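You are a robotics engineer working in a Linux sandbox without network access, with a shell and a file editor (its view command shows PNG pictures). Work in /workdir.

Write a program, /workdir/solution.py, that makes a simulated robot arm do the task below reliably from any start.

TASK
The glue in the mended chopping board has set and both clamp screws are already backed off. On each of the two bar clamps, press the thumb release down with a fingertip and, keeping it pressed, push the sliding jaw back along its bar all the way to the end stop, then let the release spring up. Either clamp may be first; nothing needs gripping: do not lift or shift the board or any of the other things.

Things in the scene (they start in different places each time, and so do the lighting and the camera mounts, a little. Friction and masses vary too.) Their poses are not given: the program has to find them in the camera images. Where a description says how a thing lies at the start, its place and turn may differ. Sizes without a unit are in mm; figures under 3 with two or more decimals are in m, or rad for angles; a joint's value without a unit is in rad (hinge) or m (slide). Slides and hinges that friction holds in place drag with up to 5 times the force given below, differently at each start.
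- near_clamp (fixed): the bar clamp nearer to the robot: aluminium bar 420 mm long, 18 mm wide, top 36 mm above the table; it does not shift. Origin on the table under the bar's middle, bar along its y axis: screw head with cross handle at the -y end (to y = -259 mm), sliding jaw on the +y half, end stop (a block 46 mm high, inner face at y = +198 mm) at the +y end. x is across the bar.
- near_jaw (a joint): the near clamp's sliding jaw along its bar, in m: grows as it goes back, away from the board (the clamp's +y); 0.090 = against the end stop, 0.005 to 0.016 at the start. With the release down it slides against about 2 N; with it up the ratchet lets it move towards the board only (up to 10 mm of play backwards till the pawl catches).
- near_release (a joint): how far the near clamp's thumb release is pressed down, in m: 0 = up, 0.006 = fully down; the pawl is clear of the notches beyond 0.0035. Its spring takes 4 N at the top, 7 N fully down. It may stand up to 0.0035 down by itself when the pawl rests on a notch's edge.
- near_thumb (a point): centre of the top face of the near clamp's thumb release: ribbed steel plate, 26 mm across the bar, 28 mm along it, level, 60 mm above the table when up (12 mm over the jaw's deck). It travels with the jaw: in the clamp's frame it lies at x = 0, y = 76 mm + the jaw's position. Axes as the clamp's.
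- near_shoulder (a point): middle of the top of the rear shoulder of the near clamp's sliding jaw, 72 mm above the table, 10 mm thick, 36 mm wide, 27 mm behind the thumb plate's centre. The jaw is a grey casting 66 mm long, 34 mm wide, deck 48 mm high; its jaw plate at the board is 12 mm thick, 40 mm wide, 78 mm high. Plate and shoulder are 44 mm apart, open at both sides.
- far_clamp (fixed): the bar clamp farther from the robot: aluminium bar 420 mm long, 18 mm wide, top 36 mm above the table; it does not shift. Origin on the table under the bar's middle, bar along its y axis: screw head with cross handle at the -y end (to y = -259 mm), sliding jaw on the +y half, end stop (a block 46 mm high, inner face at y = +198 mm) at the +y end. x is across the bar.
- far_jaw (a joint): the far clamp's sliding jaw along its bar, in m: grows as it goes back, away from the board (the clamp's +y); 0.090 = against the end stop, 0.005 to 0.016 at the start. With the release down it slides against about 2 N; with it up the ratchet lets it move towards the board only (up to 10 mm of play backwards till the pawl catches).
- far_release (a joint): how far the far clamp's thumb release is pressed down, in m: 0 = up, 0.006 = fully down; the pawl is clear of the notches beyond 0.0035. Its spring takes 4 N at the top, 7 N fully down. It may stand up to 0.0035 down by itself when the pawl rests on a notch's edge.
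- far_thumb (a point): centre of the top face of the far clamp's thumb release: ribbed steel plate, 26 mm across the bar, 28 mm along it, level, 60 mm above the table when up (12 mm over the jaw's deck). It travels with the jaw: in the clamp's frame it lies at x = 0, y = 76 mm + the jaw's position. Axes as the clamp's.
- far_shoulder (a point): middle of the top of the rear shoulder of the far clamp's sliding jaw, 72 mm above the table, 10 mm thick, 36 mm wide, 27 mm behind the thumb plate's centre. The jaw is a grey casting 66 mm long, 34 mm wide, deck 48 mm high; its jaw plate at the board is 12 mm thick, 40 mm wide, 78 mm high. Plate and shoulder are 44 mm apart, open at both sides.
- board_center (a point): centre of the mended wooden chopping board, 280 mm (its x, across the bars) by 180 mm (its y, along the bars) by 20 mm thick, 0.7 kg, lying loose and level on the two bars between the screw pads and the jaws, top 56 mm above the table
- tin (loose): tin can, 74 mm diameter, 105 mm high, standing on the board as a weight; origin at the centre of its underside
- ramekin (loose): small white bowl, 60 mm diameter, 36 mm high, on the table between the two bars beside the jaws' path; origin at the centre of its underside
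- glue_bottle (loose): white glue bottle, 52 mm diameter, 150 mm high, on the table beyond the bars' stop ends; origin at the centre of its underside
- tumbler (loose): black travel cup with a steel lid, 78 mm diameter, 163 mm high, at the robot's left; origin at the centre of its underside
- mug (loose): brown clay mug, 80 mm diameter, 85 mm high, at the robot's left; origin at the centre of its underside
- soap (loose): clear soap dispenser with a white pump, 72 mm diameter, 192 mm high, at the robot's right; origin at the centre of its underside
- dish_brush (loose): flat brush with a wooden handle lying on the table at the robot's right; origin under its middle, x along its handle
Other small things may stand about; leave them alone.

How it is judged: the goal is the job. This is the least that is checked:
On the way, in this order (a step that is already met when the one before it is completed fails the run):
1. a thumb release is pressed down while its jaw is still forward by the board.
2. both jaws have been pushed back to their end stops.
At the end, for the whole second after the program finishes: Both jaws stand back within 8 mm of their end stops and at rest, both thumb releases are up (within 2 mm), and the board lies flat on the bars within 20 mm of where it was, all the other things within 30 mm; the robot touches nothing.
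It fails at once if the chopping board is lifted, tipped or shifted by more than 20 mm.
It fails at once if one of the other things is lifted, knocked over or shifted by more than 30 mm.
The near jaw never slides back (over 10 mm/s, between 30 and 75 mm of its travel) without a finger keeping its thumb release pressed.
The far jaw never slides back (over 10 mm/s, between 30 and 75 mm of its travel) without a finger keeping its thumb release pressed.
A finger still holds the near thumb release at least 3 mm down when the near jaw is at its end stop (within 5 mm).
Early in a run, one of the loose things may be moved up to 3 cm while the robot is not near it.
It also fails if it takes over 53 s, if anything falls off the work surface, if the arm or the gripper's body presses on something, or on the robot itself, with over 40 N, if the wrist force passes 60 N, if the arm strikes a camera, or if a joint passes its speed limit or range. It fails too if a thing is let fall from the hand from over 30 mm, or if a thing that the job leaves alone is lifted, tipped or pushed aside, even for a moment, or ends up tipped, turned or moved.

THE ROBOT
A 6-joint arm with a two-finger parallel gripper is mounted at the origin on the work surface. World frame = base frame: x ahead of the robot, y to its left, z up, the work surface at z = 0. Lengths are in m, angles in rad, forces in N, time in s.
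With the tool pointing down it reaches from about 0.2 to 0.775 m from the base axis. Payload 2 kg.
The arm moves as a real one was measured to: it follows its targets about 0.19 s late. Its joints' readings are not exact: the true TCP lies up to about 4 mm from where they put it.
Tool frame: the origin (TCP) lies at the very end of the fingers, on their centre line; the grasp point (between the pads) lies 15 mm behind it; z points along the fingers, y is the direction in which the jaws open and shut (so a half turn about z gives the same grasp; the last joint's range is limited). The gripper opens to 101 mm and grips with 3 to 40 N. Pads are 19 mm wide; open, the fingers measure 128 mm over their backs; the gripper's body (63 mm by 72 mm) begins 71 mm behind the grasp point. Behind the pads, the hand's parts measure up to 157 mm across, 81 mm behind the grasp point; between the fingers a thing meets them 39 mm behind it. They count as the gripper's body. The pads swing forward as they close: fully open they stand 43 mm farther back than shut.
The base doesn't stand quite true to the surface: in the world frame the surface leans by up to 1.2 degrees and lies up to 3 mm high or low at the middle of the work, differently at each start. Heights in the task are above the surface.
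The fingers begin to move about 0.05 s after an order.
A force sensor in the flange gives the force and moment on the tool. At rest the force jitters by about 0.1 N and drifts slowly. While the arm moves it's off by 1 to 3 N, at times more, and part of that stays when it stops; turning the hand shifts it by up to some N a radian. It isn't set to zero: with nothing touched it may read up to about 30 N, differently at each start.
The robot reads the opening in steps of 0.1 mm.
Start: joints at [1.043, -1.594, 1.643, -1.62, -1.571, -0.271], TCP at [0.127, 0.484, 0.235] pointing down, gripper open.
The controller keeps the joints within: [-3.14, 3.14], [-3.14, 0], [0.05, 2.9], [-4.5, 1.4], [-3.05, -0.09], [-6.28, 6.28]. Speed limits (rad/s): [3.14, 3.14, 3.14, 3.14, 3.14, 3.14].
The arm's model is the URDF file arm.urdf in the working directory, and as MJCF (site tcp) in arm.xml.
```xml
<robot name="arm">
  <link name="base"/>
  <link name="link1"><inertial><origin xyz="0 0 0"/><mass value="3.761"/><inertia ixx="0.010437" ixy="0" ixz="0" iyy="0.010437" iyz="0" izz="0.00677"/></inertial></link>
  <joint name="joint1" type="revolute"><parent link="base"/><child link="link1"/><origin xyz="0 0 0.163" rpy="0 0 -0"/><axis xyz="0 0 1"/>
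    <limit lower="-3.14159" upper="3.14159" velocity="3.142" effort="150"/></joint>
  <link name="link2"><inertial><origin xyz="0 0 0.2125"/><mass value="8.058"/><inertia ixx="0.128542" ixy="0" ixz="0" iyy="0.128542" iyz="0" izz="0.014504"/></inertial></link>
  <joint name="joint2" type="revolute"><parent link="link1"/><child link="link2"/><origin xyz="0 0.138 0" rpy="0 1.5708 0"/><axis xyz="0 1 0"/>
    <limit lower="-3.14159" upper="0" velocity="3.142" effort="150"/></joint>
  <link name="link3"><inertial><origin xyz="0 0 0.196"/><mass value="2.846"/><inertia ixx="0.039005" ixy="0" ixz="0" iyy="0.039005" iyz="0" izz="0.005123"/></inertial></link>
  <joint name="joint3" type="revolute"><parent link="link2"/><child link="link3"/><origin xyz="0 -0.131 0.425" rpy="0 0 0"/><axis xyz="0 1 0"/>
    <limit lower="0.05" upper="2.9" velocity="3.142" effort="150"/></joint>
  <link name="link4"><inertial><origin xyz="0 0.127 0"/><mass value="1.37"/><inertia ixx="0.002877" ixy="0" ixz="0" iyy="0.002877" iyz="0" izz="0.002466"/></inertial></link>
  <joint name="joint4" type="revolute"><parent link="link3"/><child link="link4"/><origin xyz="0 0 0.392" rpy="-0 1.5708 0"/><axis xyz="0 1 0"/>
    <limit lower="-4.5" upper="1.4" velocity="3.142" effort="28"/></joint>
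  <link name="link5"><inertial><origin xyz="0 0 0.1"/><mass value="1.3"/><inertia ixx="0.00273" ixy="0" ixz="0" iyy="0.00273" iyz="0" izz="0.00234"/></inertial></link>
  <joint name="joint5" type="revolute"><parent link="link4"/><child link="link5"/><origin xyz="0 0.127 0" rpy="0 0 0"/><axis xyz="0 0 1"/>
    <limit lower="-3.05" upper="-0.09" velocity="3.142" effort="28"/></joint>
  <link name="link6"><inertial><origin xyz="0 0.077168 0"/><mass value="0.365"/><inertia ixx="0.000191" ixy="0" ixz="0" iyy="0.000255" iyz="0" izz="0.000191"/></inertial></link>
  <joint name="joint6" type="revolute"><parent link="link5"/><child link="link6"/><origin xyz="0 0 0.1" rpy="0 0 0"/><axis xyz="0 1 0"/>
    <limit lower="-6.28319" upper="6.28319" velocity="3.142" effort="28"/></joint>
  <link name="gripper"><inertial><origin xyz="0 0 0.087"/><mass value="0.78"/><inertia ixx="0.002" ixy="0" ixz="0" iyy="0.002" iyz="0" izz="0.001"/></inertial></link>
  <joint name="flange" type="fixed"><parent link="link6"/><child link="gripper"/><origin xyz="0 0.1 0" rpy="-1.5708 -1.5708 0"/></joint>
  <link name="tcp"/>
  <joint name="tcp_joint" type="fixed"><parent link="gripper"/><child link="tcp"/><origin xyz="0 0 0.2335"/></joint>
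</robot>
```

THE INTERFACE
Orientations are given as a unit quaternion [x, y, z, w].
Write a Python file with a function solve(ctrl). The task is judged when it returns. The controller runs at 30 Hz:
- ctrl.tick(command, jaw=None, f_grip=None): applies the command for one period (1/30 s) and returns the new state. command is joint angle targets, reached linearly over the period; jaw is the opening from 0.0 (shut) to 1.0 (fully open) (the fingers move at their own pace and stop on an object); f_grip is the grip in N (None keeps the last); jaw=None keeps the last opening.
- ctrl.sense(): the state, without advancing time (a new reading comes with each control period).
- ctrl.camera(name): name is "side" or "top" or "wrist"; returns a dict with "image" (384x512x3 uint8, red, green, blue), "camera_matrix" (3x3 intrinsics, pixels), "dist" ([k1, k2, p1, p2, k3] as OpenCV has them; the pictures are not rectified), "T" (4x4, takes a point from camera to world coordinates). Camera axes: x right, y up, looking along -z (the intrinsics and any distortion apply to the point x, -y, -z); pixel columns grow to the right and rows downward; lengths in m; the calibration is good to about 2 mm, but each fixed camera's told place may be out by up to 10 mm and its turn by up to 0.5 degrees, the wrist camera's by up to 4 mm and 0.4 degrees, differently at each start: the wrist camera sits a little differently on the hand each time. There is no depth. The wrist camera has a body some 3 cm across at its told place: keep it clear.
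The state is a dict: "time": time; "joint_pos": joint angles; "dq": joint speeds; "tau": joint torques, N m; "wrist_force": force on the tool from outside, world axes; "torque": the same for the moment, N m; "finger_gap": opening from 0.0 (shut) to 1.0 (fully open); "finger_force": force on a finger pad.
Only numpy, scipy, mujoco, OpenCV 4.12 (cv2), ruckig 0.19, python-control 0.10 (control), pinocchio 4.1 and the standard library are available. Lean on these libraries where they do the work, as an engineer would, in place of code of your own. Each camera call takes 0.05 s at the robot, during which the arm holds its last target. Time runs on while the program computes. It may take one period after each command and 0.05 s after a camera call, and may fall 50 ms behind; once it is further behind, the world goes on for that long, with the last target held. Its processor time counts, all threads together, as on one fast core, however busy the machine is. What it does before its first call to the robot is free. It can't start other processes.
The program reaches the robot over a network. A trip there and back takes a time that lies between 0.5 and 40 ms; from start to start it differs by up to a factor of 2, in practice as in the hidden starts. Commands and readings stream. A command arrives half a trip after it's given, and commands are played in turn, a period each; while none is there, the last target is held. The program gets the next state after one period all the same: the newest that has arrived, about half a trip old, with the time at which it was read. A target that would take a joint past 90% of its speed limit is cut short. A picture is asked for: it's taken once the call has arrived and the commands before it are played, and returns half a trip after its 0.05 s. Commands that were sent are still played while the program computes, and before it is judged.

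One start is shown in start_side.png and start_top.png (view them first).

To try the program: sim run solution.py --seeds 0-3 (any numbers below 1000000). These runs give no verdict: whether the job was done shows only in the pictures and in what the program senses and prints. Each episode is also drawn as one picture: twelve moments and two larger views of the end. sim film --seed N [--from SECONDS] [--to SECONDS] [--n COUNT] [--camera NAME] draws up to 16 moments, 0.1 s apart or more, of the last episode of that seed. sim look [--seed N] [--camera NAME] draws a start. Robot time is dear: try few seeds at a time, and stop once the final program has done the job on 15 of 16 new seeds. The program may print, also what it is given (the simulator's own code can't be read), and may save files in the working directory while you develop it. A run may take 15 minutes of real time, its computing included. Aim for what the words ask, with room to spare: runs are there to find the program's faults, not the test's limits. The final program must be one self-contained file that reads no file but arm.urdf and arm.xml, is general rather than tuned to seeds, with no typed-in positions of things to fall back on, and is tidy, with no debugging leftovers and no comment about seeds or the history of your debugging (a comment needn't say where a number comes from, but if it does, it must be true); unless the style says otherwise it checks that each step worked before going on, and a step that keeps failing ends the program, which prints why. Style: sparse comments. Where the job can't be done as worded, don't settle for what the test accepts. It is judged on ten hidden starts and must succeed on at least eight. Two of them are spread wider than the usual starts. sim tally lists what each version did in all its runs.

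View /workdir/start_side.png

View /workdir/start_top.png

```bash
cd /workdir; ls -la; cat arm.xml; sim --help; nproc
```

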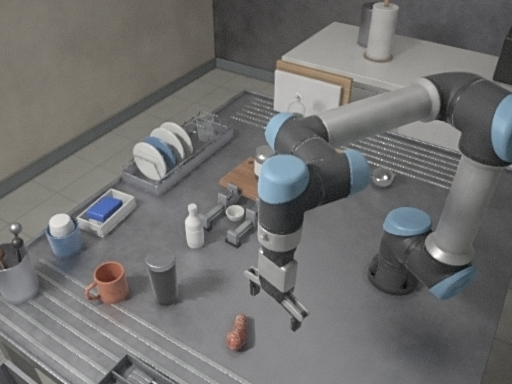

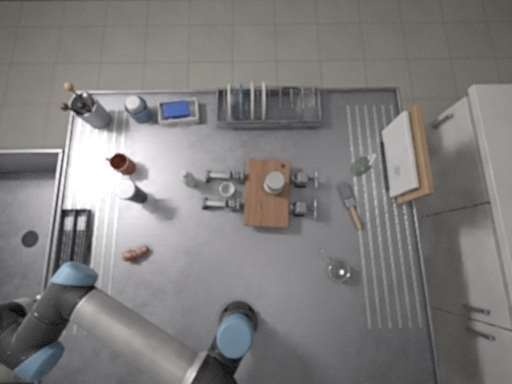

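```text
total 532
drwxr-xr-x  3 agent agent   4096 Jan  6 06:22 .
drwxr-xr-x 23 root  root    4096 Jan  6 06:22 ..
-rw-r--r--  1 agent agent   2854 Jan  1  1970 arm.urdf
-rw-r--r--  1 agent agent   1909 Jan  1  1970 arm.xml
drwxr-xr-x  2 agent agent   4096 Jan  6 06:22 pics
-rw-r--r--  1 agent agent 278419 Jan  1  1970 start_side.png
-rw-r--r--  1 agent agent 244903 Jan  1  1970 start_top.png
<mujoco model="arm">
  <compiler angle="radian" eulerseq="XYZ"/>
  <worldbody>
    <body name="link1" pos="0 0 0.163" euler="0 0 -0">
      <joint name="joint1" axis="0 0 1" range="-3.14159 3.14159" armature="2.91"/>
      <inertial pos="0 0 0" mass="3.761" fullinertia="0.010437 0.010437 0.00677 0 0 0"/>
      <body name="link2" pos="0 0.138 0" euler="0 1.5708 0">
        <joint name="joint2" axis="0 1 0" range="-3.14159 0" armature="2.91"/>
        <inertial pos="0 0 0.2125" mass="8.058" fullinertia="0.128542 0.128542 0.014504 0 0 0"/>
        <body name="link3" pos="0 -0.131 0.425" euler="0 0 0">
          <joint name="joint3" axis="0 1 0" range="0.05 2.9" armature="2.58"/>
          <inertial pos="0 0 0.196" mass="2.846" fullinertia="0.039005 0.039005 0.005123 0 0 0"/>
          <body name="link4" pos="0 0 0.392" euler="-0 1.5708 0">
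            <joint name="joint4" axis="0 1 0" range="-4.5 1.4" armature="0.302"/>
            <inertial pos="0 0.127 0" mass="1.37" fullinertia="0.002877 0.002877 0.002466 0 0 0"/>
            <body name="link5" pos="0 0.127 0" euler="0 0 0">
              <joint name="joint5" axis="0 0 1" range="-3.05 -0.09" armature="0.297"/>
              <inertial pos="0 0 0.1" mass="1.3" fullinertia="0.00273 0.00273 0.00234 0 0 0"/>
              <body name="link6" pos="0 0 0.1" euler="0 0 0">
                <joint name="joint6" axis="0 1 0" range="-6.28319 6.28319" armature="0.292"/>
                <inertial pos="0 0.077168 0" mass="0.365" fullinertia="0.000191 0.000255 0.000191 0 0 0"/>
                <body name="gripper" pos="0 0.1 0" euler="-1.5708 -1.5708 0">
                  <inertial pos="0 0 0.087" mass="0.78" diaginertia="0.002 0.002 0.001"/>
                  <site name="tcp" pos="0 0 0.2335"/>
                </body>
              </body>
            </body>
          </body>
        </body>
      </body>
    </body>
  </worldbody>
</mujoco>usage: sim [-h] {run,look,film,tally} ...

positional arguments:
  {run,look,film,tally}

options:
  -h, --help            show this help message and exit
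4
```

```bash
cd /workdir; sim run --help; sim look --help; sim film --help; ls pics; sim look --seed 1 --camera wrist; cat > probe.py <<'E'
import numpy as np, cv2
def solve(ctrl):
    np.set_printoptions(precision=4, suppress=True)
    s=ctrl.sense(); print(s)
    for n in ['top','side','wrist']:
        c=ctrl.camera(n); print(n,{k:v for k,v in c.items() if k!='image'})
E
sim run probe.py --seeds 0
```

```text
usage: sim run [-h] [--seeds SEEDS] [--film] program

positional arguments:
  program

options:
  -h, --help     show this help message and exit
  --seeds SEEDS
  --film
usage: sim look [-h] [--seed SEED] [--camera CAMERA]

options:
  -h, --help       show this help message and exit
  --seed SEED
  --camera CAMERA
usage: sim film [-h] [--seed SEED] [--from START] [--to STOP] [--n N]
                [--camera CAMERA]

options:
  -h, --help       show this help message and exit
  --seed SEED
  --from START
  --to STOP
  --n N
  --camera CAMERA
picture: /workdir/pics/look_1.png
seed 0: ran (1.47 s)
  peaks (forces smoothed over 0.04 s; joint_speed as a share of its limit): {'wrist_N': 0.02, 'joint_speed': 0.0}
  printed:
    {'time': 0.0, 'joint_pos': array([ 1.0427, -1.5939,  1.6434, -1.6203, -1.5708, -0.2713]), 'dq': array([ 0.0003, -0.0002, -0.0012, -0.0002, -0.0007, -0.0002]), 'tau': array([  0.0191, -21.8638, -22.4992,  -2.396 ,  -0.0141,   0.0033]), 'wrist_force': array([ 2.6477,  4.5013, -7.5022]), 'torque': array([ 0.1158, -0.1526, -0.0499]), 'finger_force': 0.0, 'finger_gap': 0.9995039682539681}
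    top {'camera_matrix': array([[287.5447,   0.    , 252.292 ],
           [  0.    , 287.5447, 189.1982],
           [  0.    ,   0.    ,   1.    ]]), 'dist': array([0.002, 0.   , 0.   , 0.   , 0.   ]), 'T': array([[-0.0267,  0.9734, -0.2276,  0.2646],
           [-0.9996, -0.0291, -0.0072, -0.0949],
           [-0.0137,  0.2273,  0.9737,  1.188 ],
           [ 0.    ,  0.    ,  0.    ,  1.    ]])}
    side {'camera_matrix': array([[484.6297,   0.    , 250.4105],
           [  0.    , 484.6297, 187.8261],
           [  0.    ,   0.    ,   1.    ]]), 'dist': array([-0.0681,  0.    ,  0.    ,  0.    ,  0.    ]), 'T': array([[-0.8336,  0.3434, -0.4327, -0.1739],
           [-0.5523, -0.503 ,  0.6647,  0.9854],
           [ 0.0106,  0.7931,  0.609 ,  1.0406],
           [ 0.    ,  0.    ,  0.    ,  1.    ]])}
    wrist {'camera_matrix': array([[270.6402,   0.    , 253.7645],
           [  0.    , 270.6402, 192.1655],
           [  0.    ,   0.    ,   1.    ]]), 'dist': array([-0.0565,  0.    ,  0.    ,  0.    ,  0.    ]), 'T': array([[ 0.9671,  0.2309,  0.1066,  0.1327],
           [-0.2544,  0.8772,  0.4071,  0.5814],
           [ 0.0005, -0.4209,  0.9071,  0.4081],
           [ 0.    ,  0.    ,  0.    ,  1.    ]])}
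1 run
```

View /workdir/pics/look_1.png

```bash
cd /workdir; ls pics; for s in 2 3 4 5; do sim look --seed $s --camera top; done; python -c "
import cv2
for s in [1,2]: print(cv2.imread(f'pics/look_{s}.png').shape)"; sim tally
```

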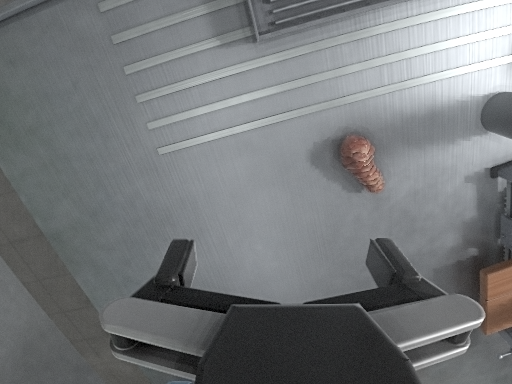

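```text
look_1.png
picture: /workdir/pics/look_2.png
picture: /workdir/pics/look_3.png
picture: /workdir/pics/look_4.png
picture: /workdir/pics/look_5.png
(384, 512, 3)
(384, 512, 3)
version 1, probe.py: 1 runs, on seeds 0; peak wrist force 0 N, highest fall 0 mm, largest shift of a thing to be left alone 0 mm
The program as it stands hasn't run.
```

```bash
cd /workdir; for s in 6 7 8 9 10 11 12 13; do sim look --seed $s --camera top >/dev/null; done; python -c "
import cv2,numpy as np
im=[cv2.resize(cv2.imread(f'pics/look_{s}.png')[90:290,130:390],None,fx=2,fy=2,interpolation=cv2.INTER_CUBIC) for s in range(2,14)]
cv2.imwrite('m.png',np.vstack([np.hstack(im[i:i+3]) for i in range(0,12,3)]))"
```

View /workdir/m.png

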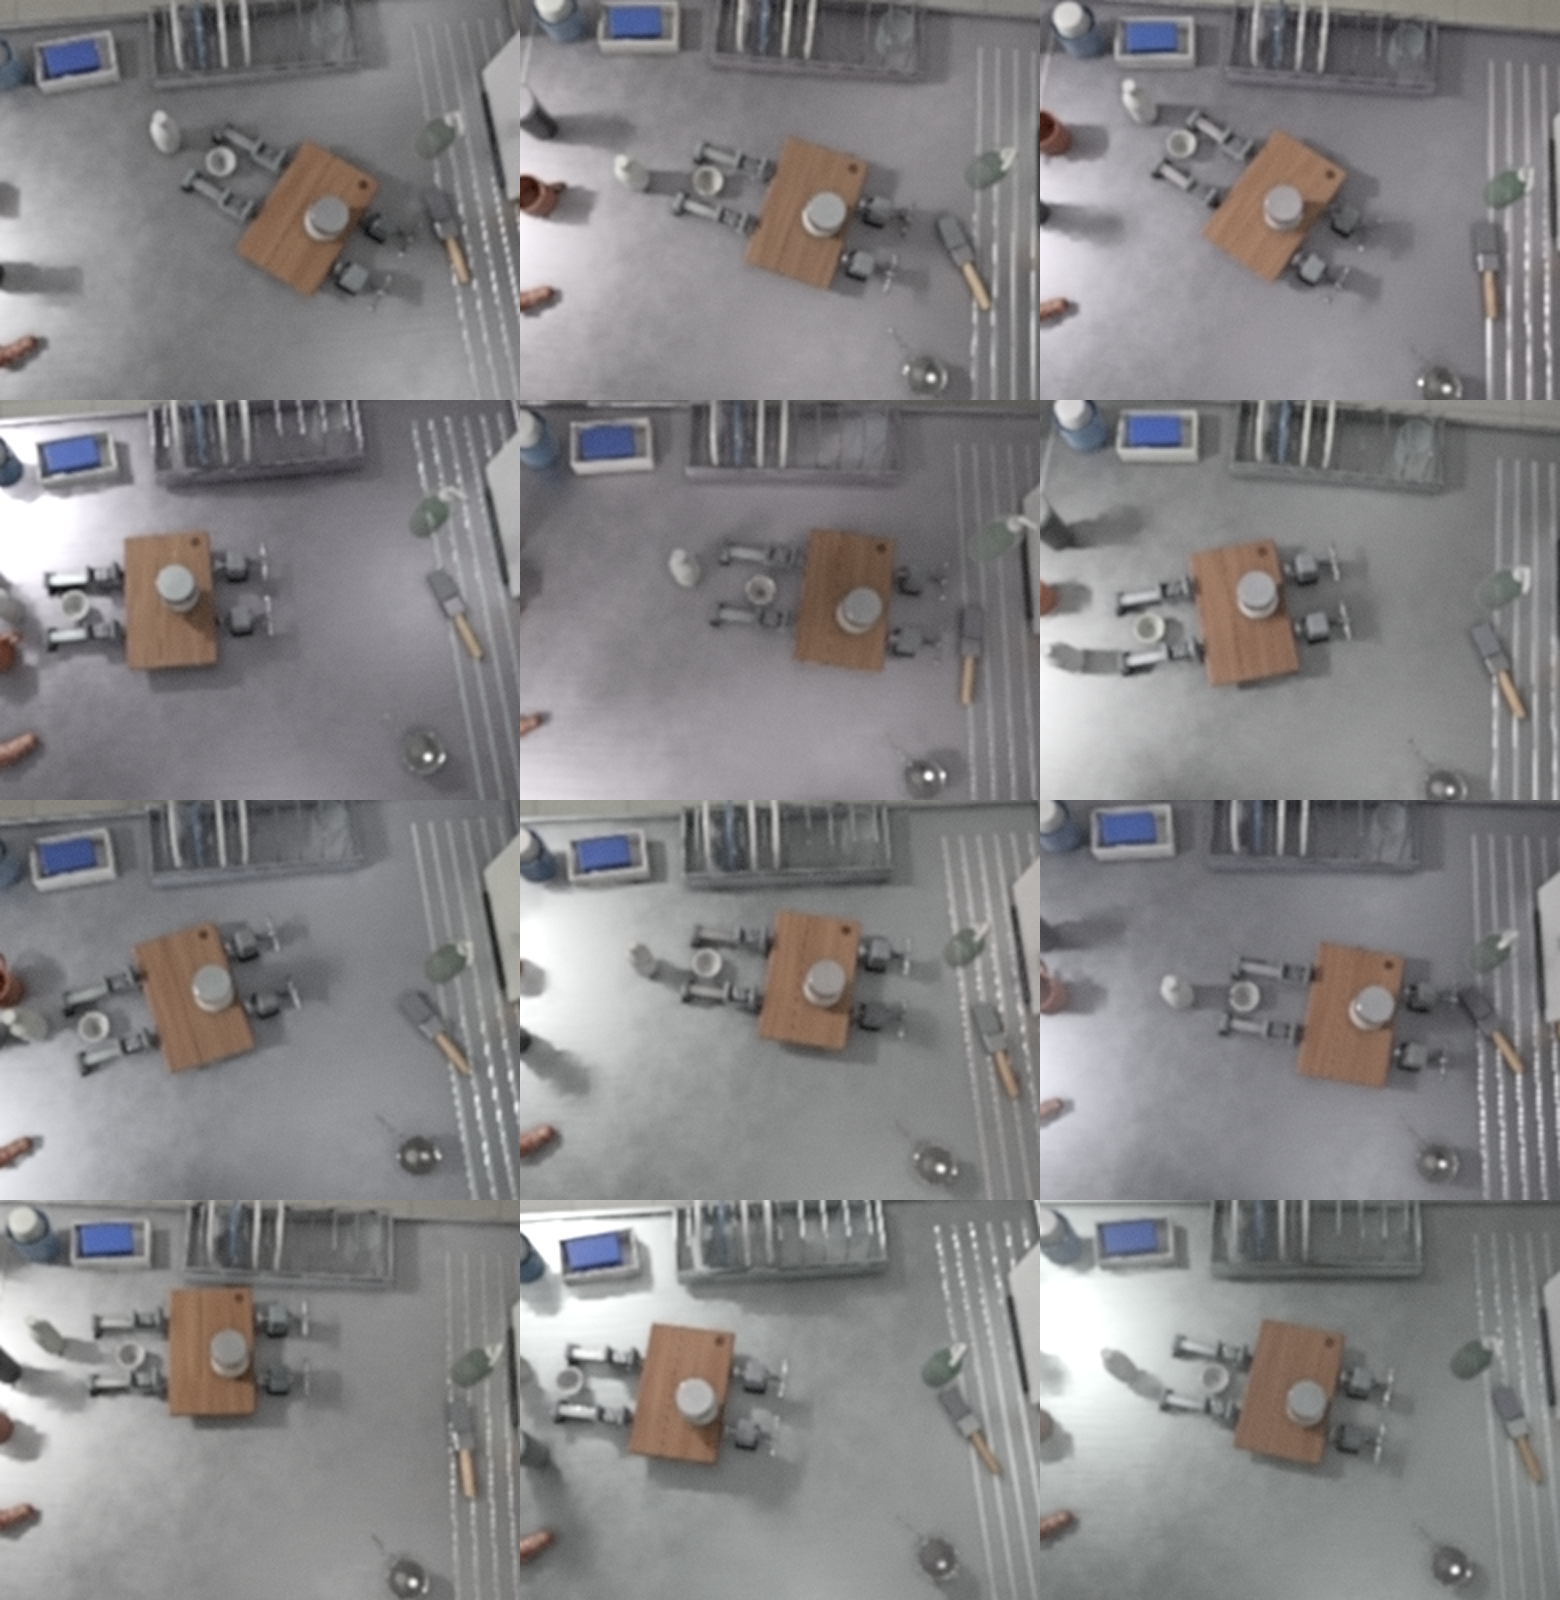

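```bash
cd /workdir; mkdir -p data; cat > probe.py <<'E'
import numpy as np, cv2, mujoco, pickle, time
from scipy.spatial.transform import Rotation as Rot
DT=1/30
m=mujoco.MjModel.from_xml_path('arm.xml'); d=mujoco.MjData(m)
def fk(q):
    d.qpos[:]=q; mujoco.mj_kinematics(m,d); mujoco.mj_comPos(m,d)
    return d.site_xpos[0].copy(), d.site_xmat[0].reshape(3,3).copy()
def ik(p,R,q):
    q=np.array(q); J=np.zeros((6,6))
    for _ in range(50):
        p0,R0=fk(q); e=np.r_[p-p0,Rot.from_matrix(R@R0.T).as_rotvec()]
        if np.linalg.norm(e)<1e-6: break
        mujoco.mj_jacSite(m,d,J[:3],J[3:],0)
        dq=np.linalg.solve(J.T@J+1e-6*np.eye(6),J.T@e); q+=dq*min(1,.3/np.abs(dq).max())
    return q
def back(c,uv,z):
    n=cv2.undistortPoints(np.asarray(uv,float).reshape(-1,1,2),c['camera_matrix'],c['dist']).reshape(-1,2)
    r=np.c_[n[:,0],-n[:,1],-np.ones(len(n))]@c['T'][:3,:3].T; o=c['T'][:3,3]
    return o+r*((z-o[2])/r[:,2])[:,None]
def board(c):
    h=cv2.cvtColor(c['image'],cv2.COLOR_RGB2HSV)
    k=((h[...,0]<22)&(h[...,0]>3)&(h[...,1]>70)&(h[...,2]>50)).astype(np.uint8)
    best=None
    for cn in cv2.findContours(k,cv2.RETR_EXTERNAL,cv2.CHAIN_APPROX_NONE)[0]:
        if len(cn)<80: continue
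        (x,y),(a,b),an=cv2.minAreaRect(back(c,cn,.056)[:,:2].astype(np.float32))
        if a<b: a,b,an=b,a,an+90
        e=abs(a-.28)+abs(b-.18)
        if best is None or e<best[0]: best=(e,x,y,np.radians((an+90)%180-90))
    return best
def solve(ctrl):
    np.set_printoptions(precision=4, suppress=True)
    q=ctrl.sense()['joint_pos']; p,R0=fk(q); print(R0)
    top=ctrl.camera('top'); e,x,y,yaw=board(top); print(e,x,y,yaw)
    out={'top':top,'side':ctrl.camera('side'),'board':(x,y,yaw),'views':[]}
    Rb=Rot.from_euler('z',yaw).as_matrix()
    w=ctrl.camera('wrist'); cam=R0.T@(w['T'][:3,3]-p); print(cam, R0.T@w['T'][:3,:3])
    sg=np.sign(cam[0])
    Rd=Rb@np.array([[0,sg,0],[sg,0,0],[0,0,-1.]])
    def go(pl,T,R=Rd):
        nonlocal q
        q1=ik(np.array([x,y,0])+Rb@pl,R,q)
        for s in np.linspace(0,1,int(T/DT)): ctrl.tick(q+(q1-q)*(10*s**3-15*s**4+6*s**5),jaw=0.,f_grip=40)
        q=q1
        for _ in range(14): st=ctrl.tick(q)
        c=ctrl.camera('wrist'); c['q']=st['joint_pos']; out['views'].append(c); print(pl,q,st['joint_pos']-q,st['wrist_force'])
    go([0,.12,.24],2.5)
    go([0,.10,.19],.8)
    go([-.065,.10,.19],.8)
    go([-.065,.10,.125],.8)
    go([.065,.10,.125],1.2)
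    go([.065,.10,.19],.8)
    out['top2']=ctrl.camera('top')
    pickle.dump(out,open('data/d_%d_%d.pkl'%(x*1e4,y*1e4),'wb'))
E
sim run probe.py --seeds 2-3; ls data
```

```text
seed 2: ran (11.57 s)
  peaks (forces smoothed over 0.04 s; joint_speed as a share of its limit): {'wrist_N': 0.9, 'joint_speed': 0.35}
  printed:
    [[ 0.254   0.9672  0.    ]
     [ 0.9672 -0.254  -0.    ]
     [-0.      0.     -1.    ]]
    0.014732202887535129 0.4857606887817383 -0.21028782427310944 -0.6651531778080353
    [ 0.096  -0.0193 -0.1731] [[-0.0004  0.9071  0.4209]
     [ 1.      0.0006 -0.0003]
     [-0.0005  0.4209 -0.9071]]
    [0, 0.12, 0.24] [-0.4407 -1.4199  1.4446 -1.5955 -1.5708 -1.3463] [ 0.0001 -0.      0.     -0.     -0.      0.0001] [-0.4233 -1.8506 -6.9642]
    [0, 0.1, 0.19] [-0.4762 -1.4302  1.5846 -1.7252 -1.5708 -1.3818] [ 0.      0.     -0.0002  0.0002 -0.      0.0001] [-0.0484 -2.0067 -5.497 ]
    [-0.065, 0.1, 0.19] [-0.451  -1.571   1.7363 -1.7361 -1.5708 -1.3567] [-0.      0.0002 -0.0002  0.     -0.     -0.    ] [-0.4976 -2.1168 -6.4862]
    [-0.065, 0.1, 0.125] [-0.451  -1.532   1.8678 -1.9066 -1.5708 -1.3567] [ 0.     -0.     -0.0002  0.0003 -0.      0.    ] [-0.3496 -2.1783 -6.1886]
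    [0.065, 0.1, 0.125] [-0.4962 -1.2561  1.5369 -1.8516 -1.5708 -1.4019] [ 0.     -0.0001  0.0002 -0.      0.      0.    ] [-0.386  -2.4415 -6.4396]
    [0.065, 0.1, 0.19] [-0.4962 -1.2868  1.4083 -1.6922 -1.5708 -1.4019] [ 0.      0.      0.0002 -0.0003 -0.      0.    ] [-0.511  -2.1951 -7.2251]
seed 3: ran (11.57 s)
  peaks (forces smoothed over 0.04 s; joint_speed as a share of its limit): {'wrist_N': 0.76, 'joint_speed': 0.33}
  printed:
    [[ 0.254   0.9672  0.    ]
     [ 0.9672 -0.254  -0.    ]
     [-0.      0.     -1.    ]]
    0.013469166159629842 0.48881906270980835 -0.1499338150024414 -0.23191858721040587
    [ 0.096  -0.0193 -0.1731] [[-0.0004  0.9071  0.4209]
     [ 1.      0.0006 -0.0003]
     [-0.0005  0.4209 -0.9071]]
    [0, 0.12, 0.24] [-0.326  -1.5518  1.5886 -1.6076 -1.5708 -1.6649] [ 0.0001  0.      0.     -0.     -0.      0.0001] [ 2.2975 -0.2407 -0.1119]
    [0, 0.1, 0.19] [-0.3659 -1.5471  1.7121 -1.7358 -1.5708 -1.7048] [ 0.0001 -0.     -0.0002  0.0002 -0.      0.0001] [ 1.1891 -0.0229  0.5391]
    [-0.065, 0.1, 0.19] [-0.3861 -1.7067  1.8619 -1.726  -1.5708 -1.7249] [ 0.      0.0002 -0.0002 -0.     -0.      0.    ] [2.7899 0.095  0.1657]
    [-0.065, 0.1, 0.125] [-0.3861 -1.6673  1.9987 -1.9021 -1.5708 -1.7249] [ 0.     -0.0001 -0.0002  0.0003 -0.      0.    ] [ 1.6664 -0.0799  0.2461]
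    [0.065, 0.1, 0.125] [-0.3505 -1.3573  1.668  -1.8815 -1.5708 -1.6893] [-0.     -0.0002  0.0002 -0.     -0.     -0.    ] [ 1.5841  0.5388 -0.4874]
    [0.065, 0.1, 0.19] [-0.3505 -1.392   1.5398 -1.7186 -1.5708 -1.6893] [-0.      0.      0.0002 -0.0003 -0.      0.    ] [2.4297 0.1066 0.0614]
seed 2 drawn, picture: /workdir/pics/film_3_2.png
seed 3 drawn, picture: /workdir/pics/film_3_3.png
2 run
d_4857_-2102.pkl
d_4888_-1499.pkl
```

```bash
cd /workdir; python -c "
import cv2,numpy as np,pickle,glob
for k,f in enumerate(sorted(glob.glob('data/d_*'))):
    im=[v['image'][...,::-1] for v in pickle.load(open(f,'rb'))['views']]
    cv2.imwrite(f'm{k}.png',cv2.resize(np.vstack([np.hstack(im[i:i+2]) for i in range(0,6,2)]),None,fx=1.5,fy=1.5,interpolation=cv2.INTER_CUBIC))"
```

View /workdir/m0.png

View /workdir/m1.png

View /workdir/pics/film_3_3.png

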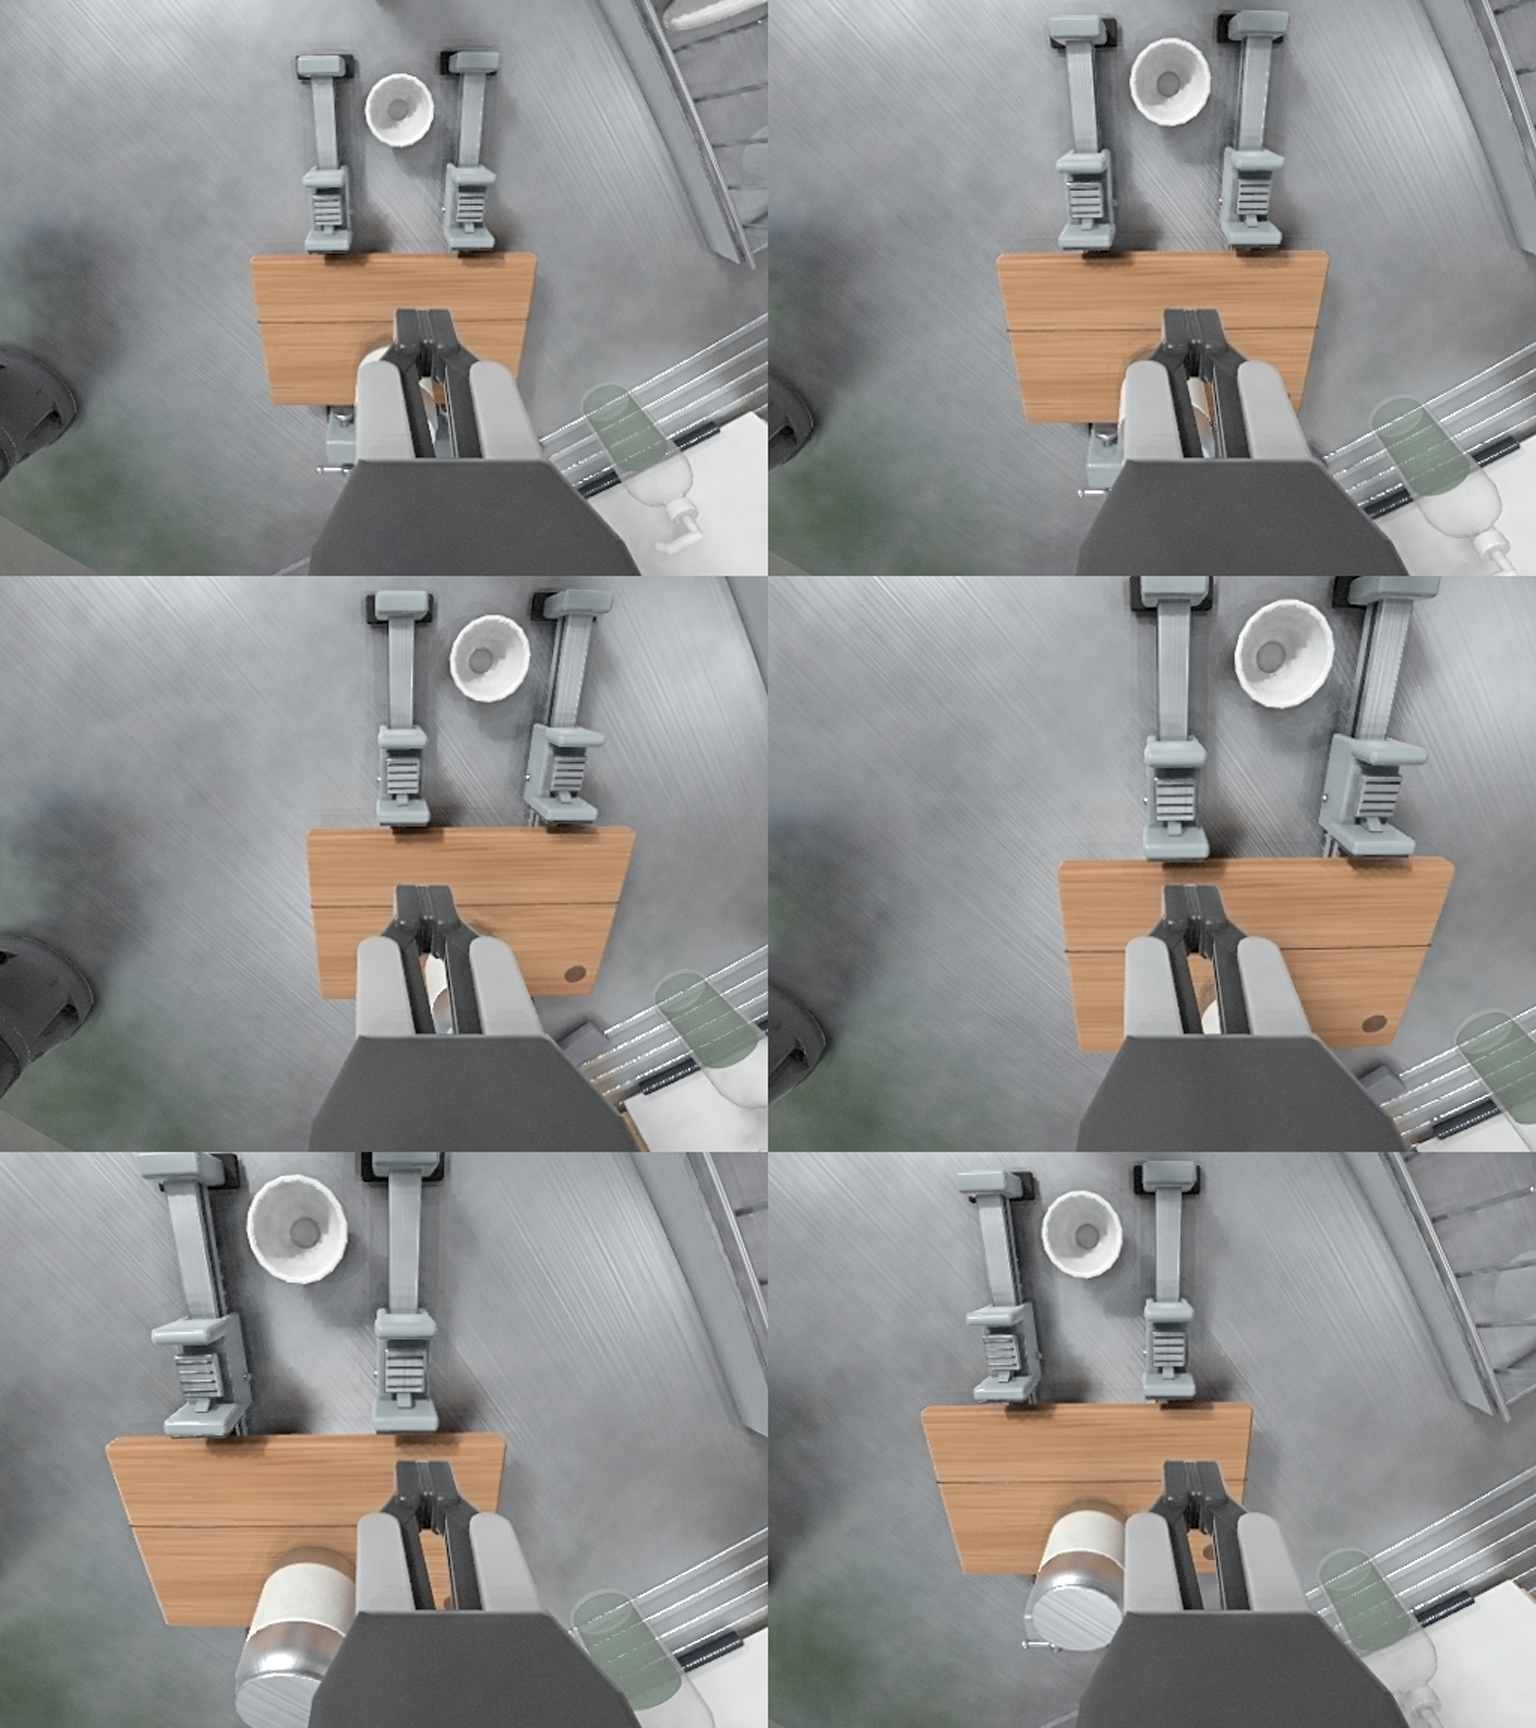

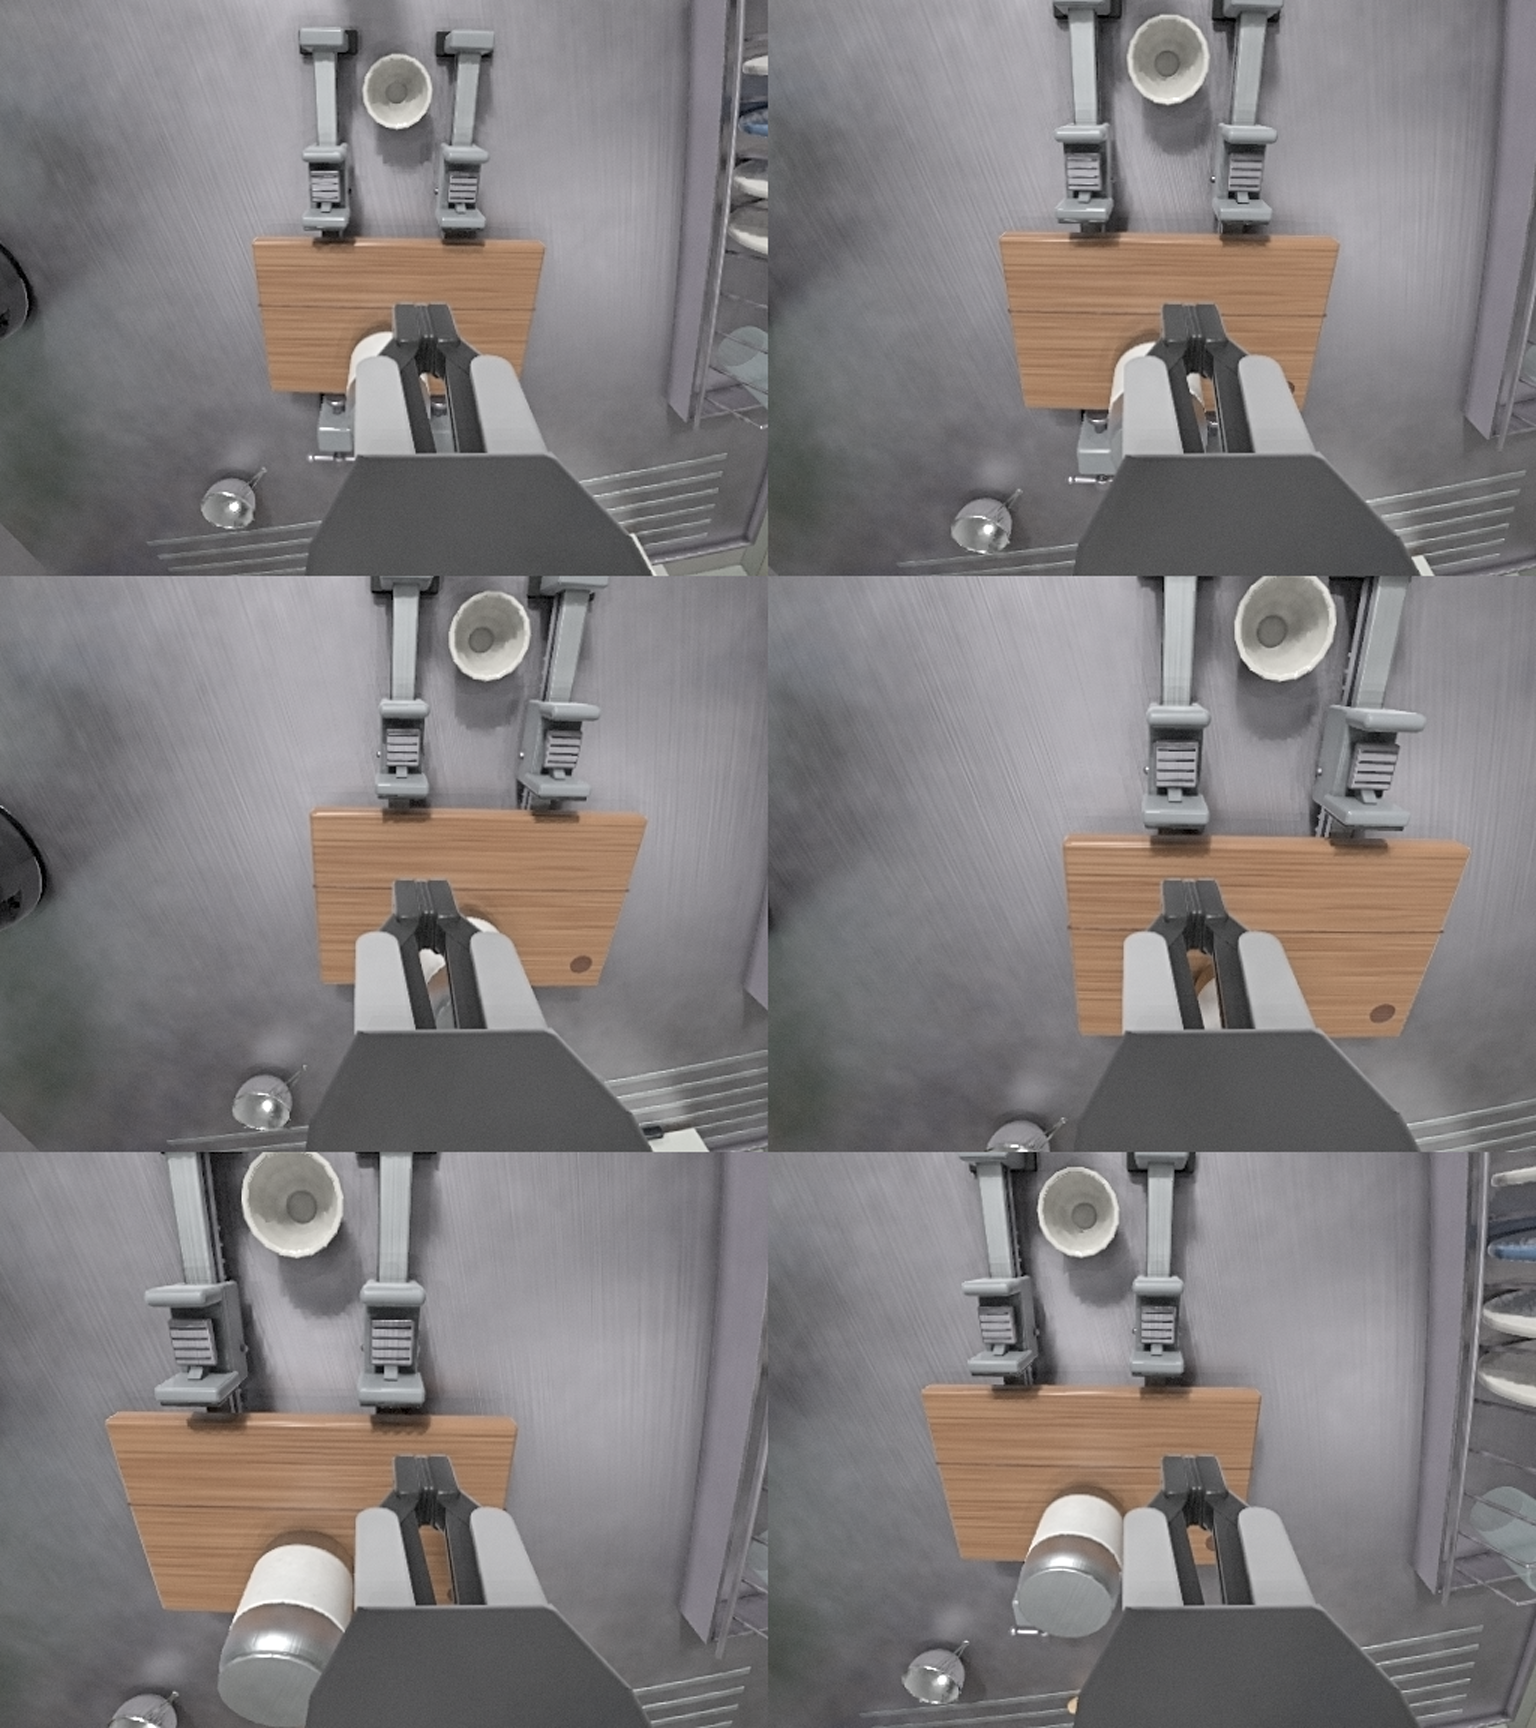

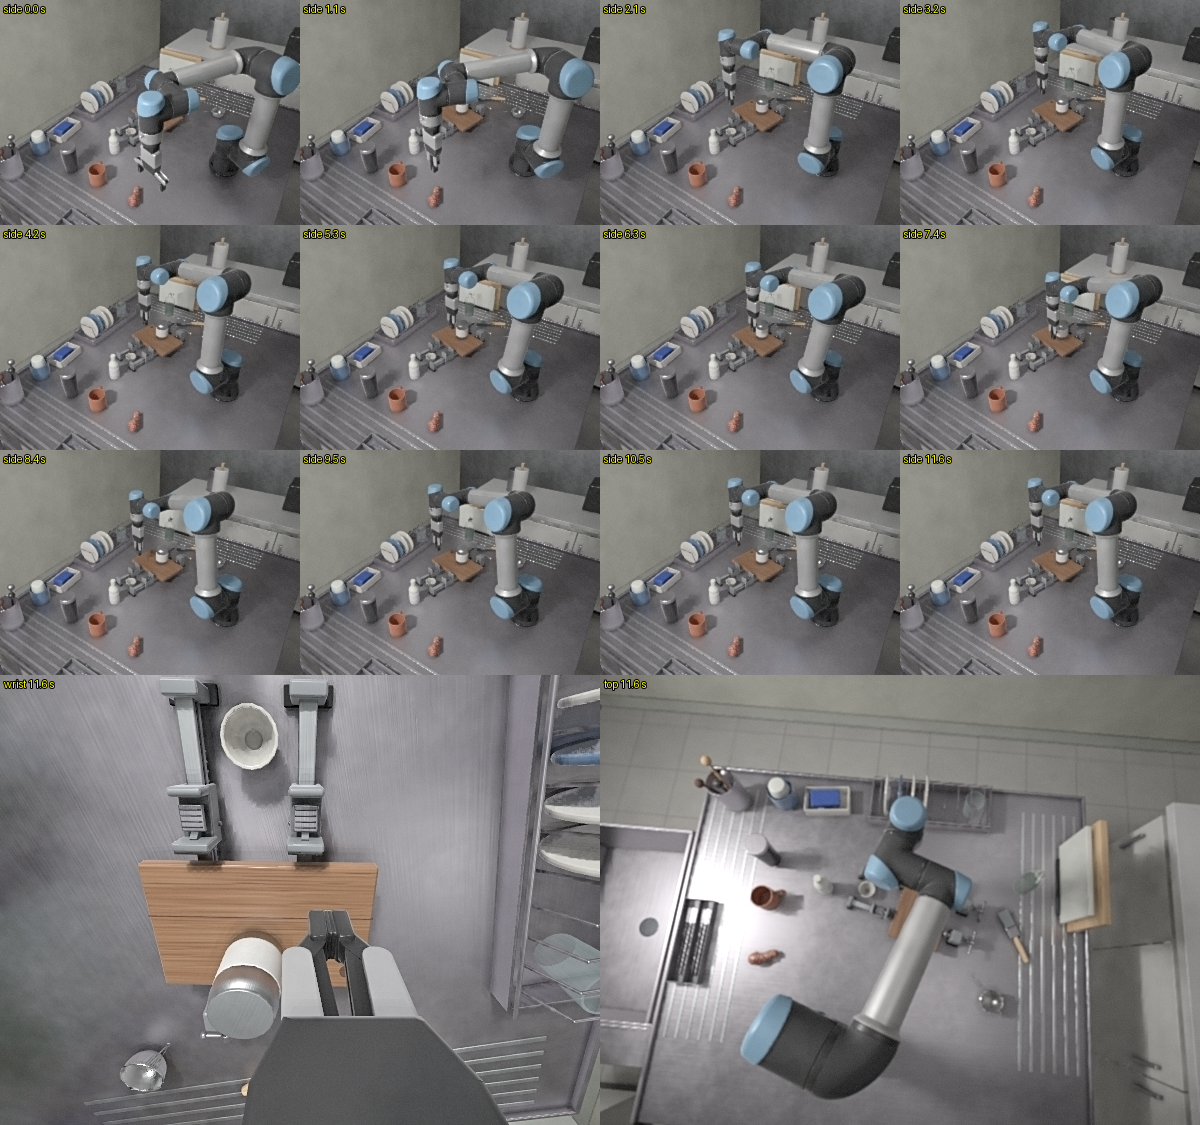

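```bash
cd /workdir; cat > o.py <<'E'
import cv2,numpy as np,pickle,glob
from probe import *
def proj(c,P):
    T=c['T']; pc=(P-T[:3,3])@T[:3,:3]; x=pc[...,0]/-pc[...,2]; y=pc[...,1]/pc[...,2]
    k=1+c['dist'][0]*(x*x+y*y); K=c['camera_matrix']
    return (K[0,0]*x*k+K[0,2]).astype('f'),(K[1,1]*y*k+K[1,2]).astype('f')
rows=[]
for f in sorted(glob.glob('data/d_*')):
    D=pickle.load(open(f,'rb')); x,y,yaw=D['board']; Rb=Rot.from_euler('z',yaw).as_matrix(); row=[]
    for vi,x0,z in [(3,-.07,.06),(4,.07,.06),(2,-.07,.06),(5,.07,.06),(5,.07,.046),(5,.07,.075)]:
        X,Y=np.meshgrid(x0+np.arange(-140,140)/4000,.29-np.arange(880)/4000)
        P=np.dstack([X,Y,X*0+z])@Rb.T+[x,y,0]
        im=cv2.remap(D['views'][vi]['image'],*proj(D['views'][vi],P),cv2.INTER_CUBIC)[...,::-1].copy()
        im[::40,::40]=(0,0,255);im[1::40,::40]=(0,0,255);im[::40,1::40]=(0,0,255)
        row.append(im)
    rows.append(np.hstack(row))
cv2.imwrite('m.png',np.vstack(rows))
E
python o.py
```

View /workdir/m.png

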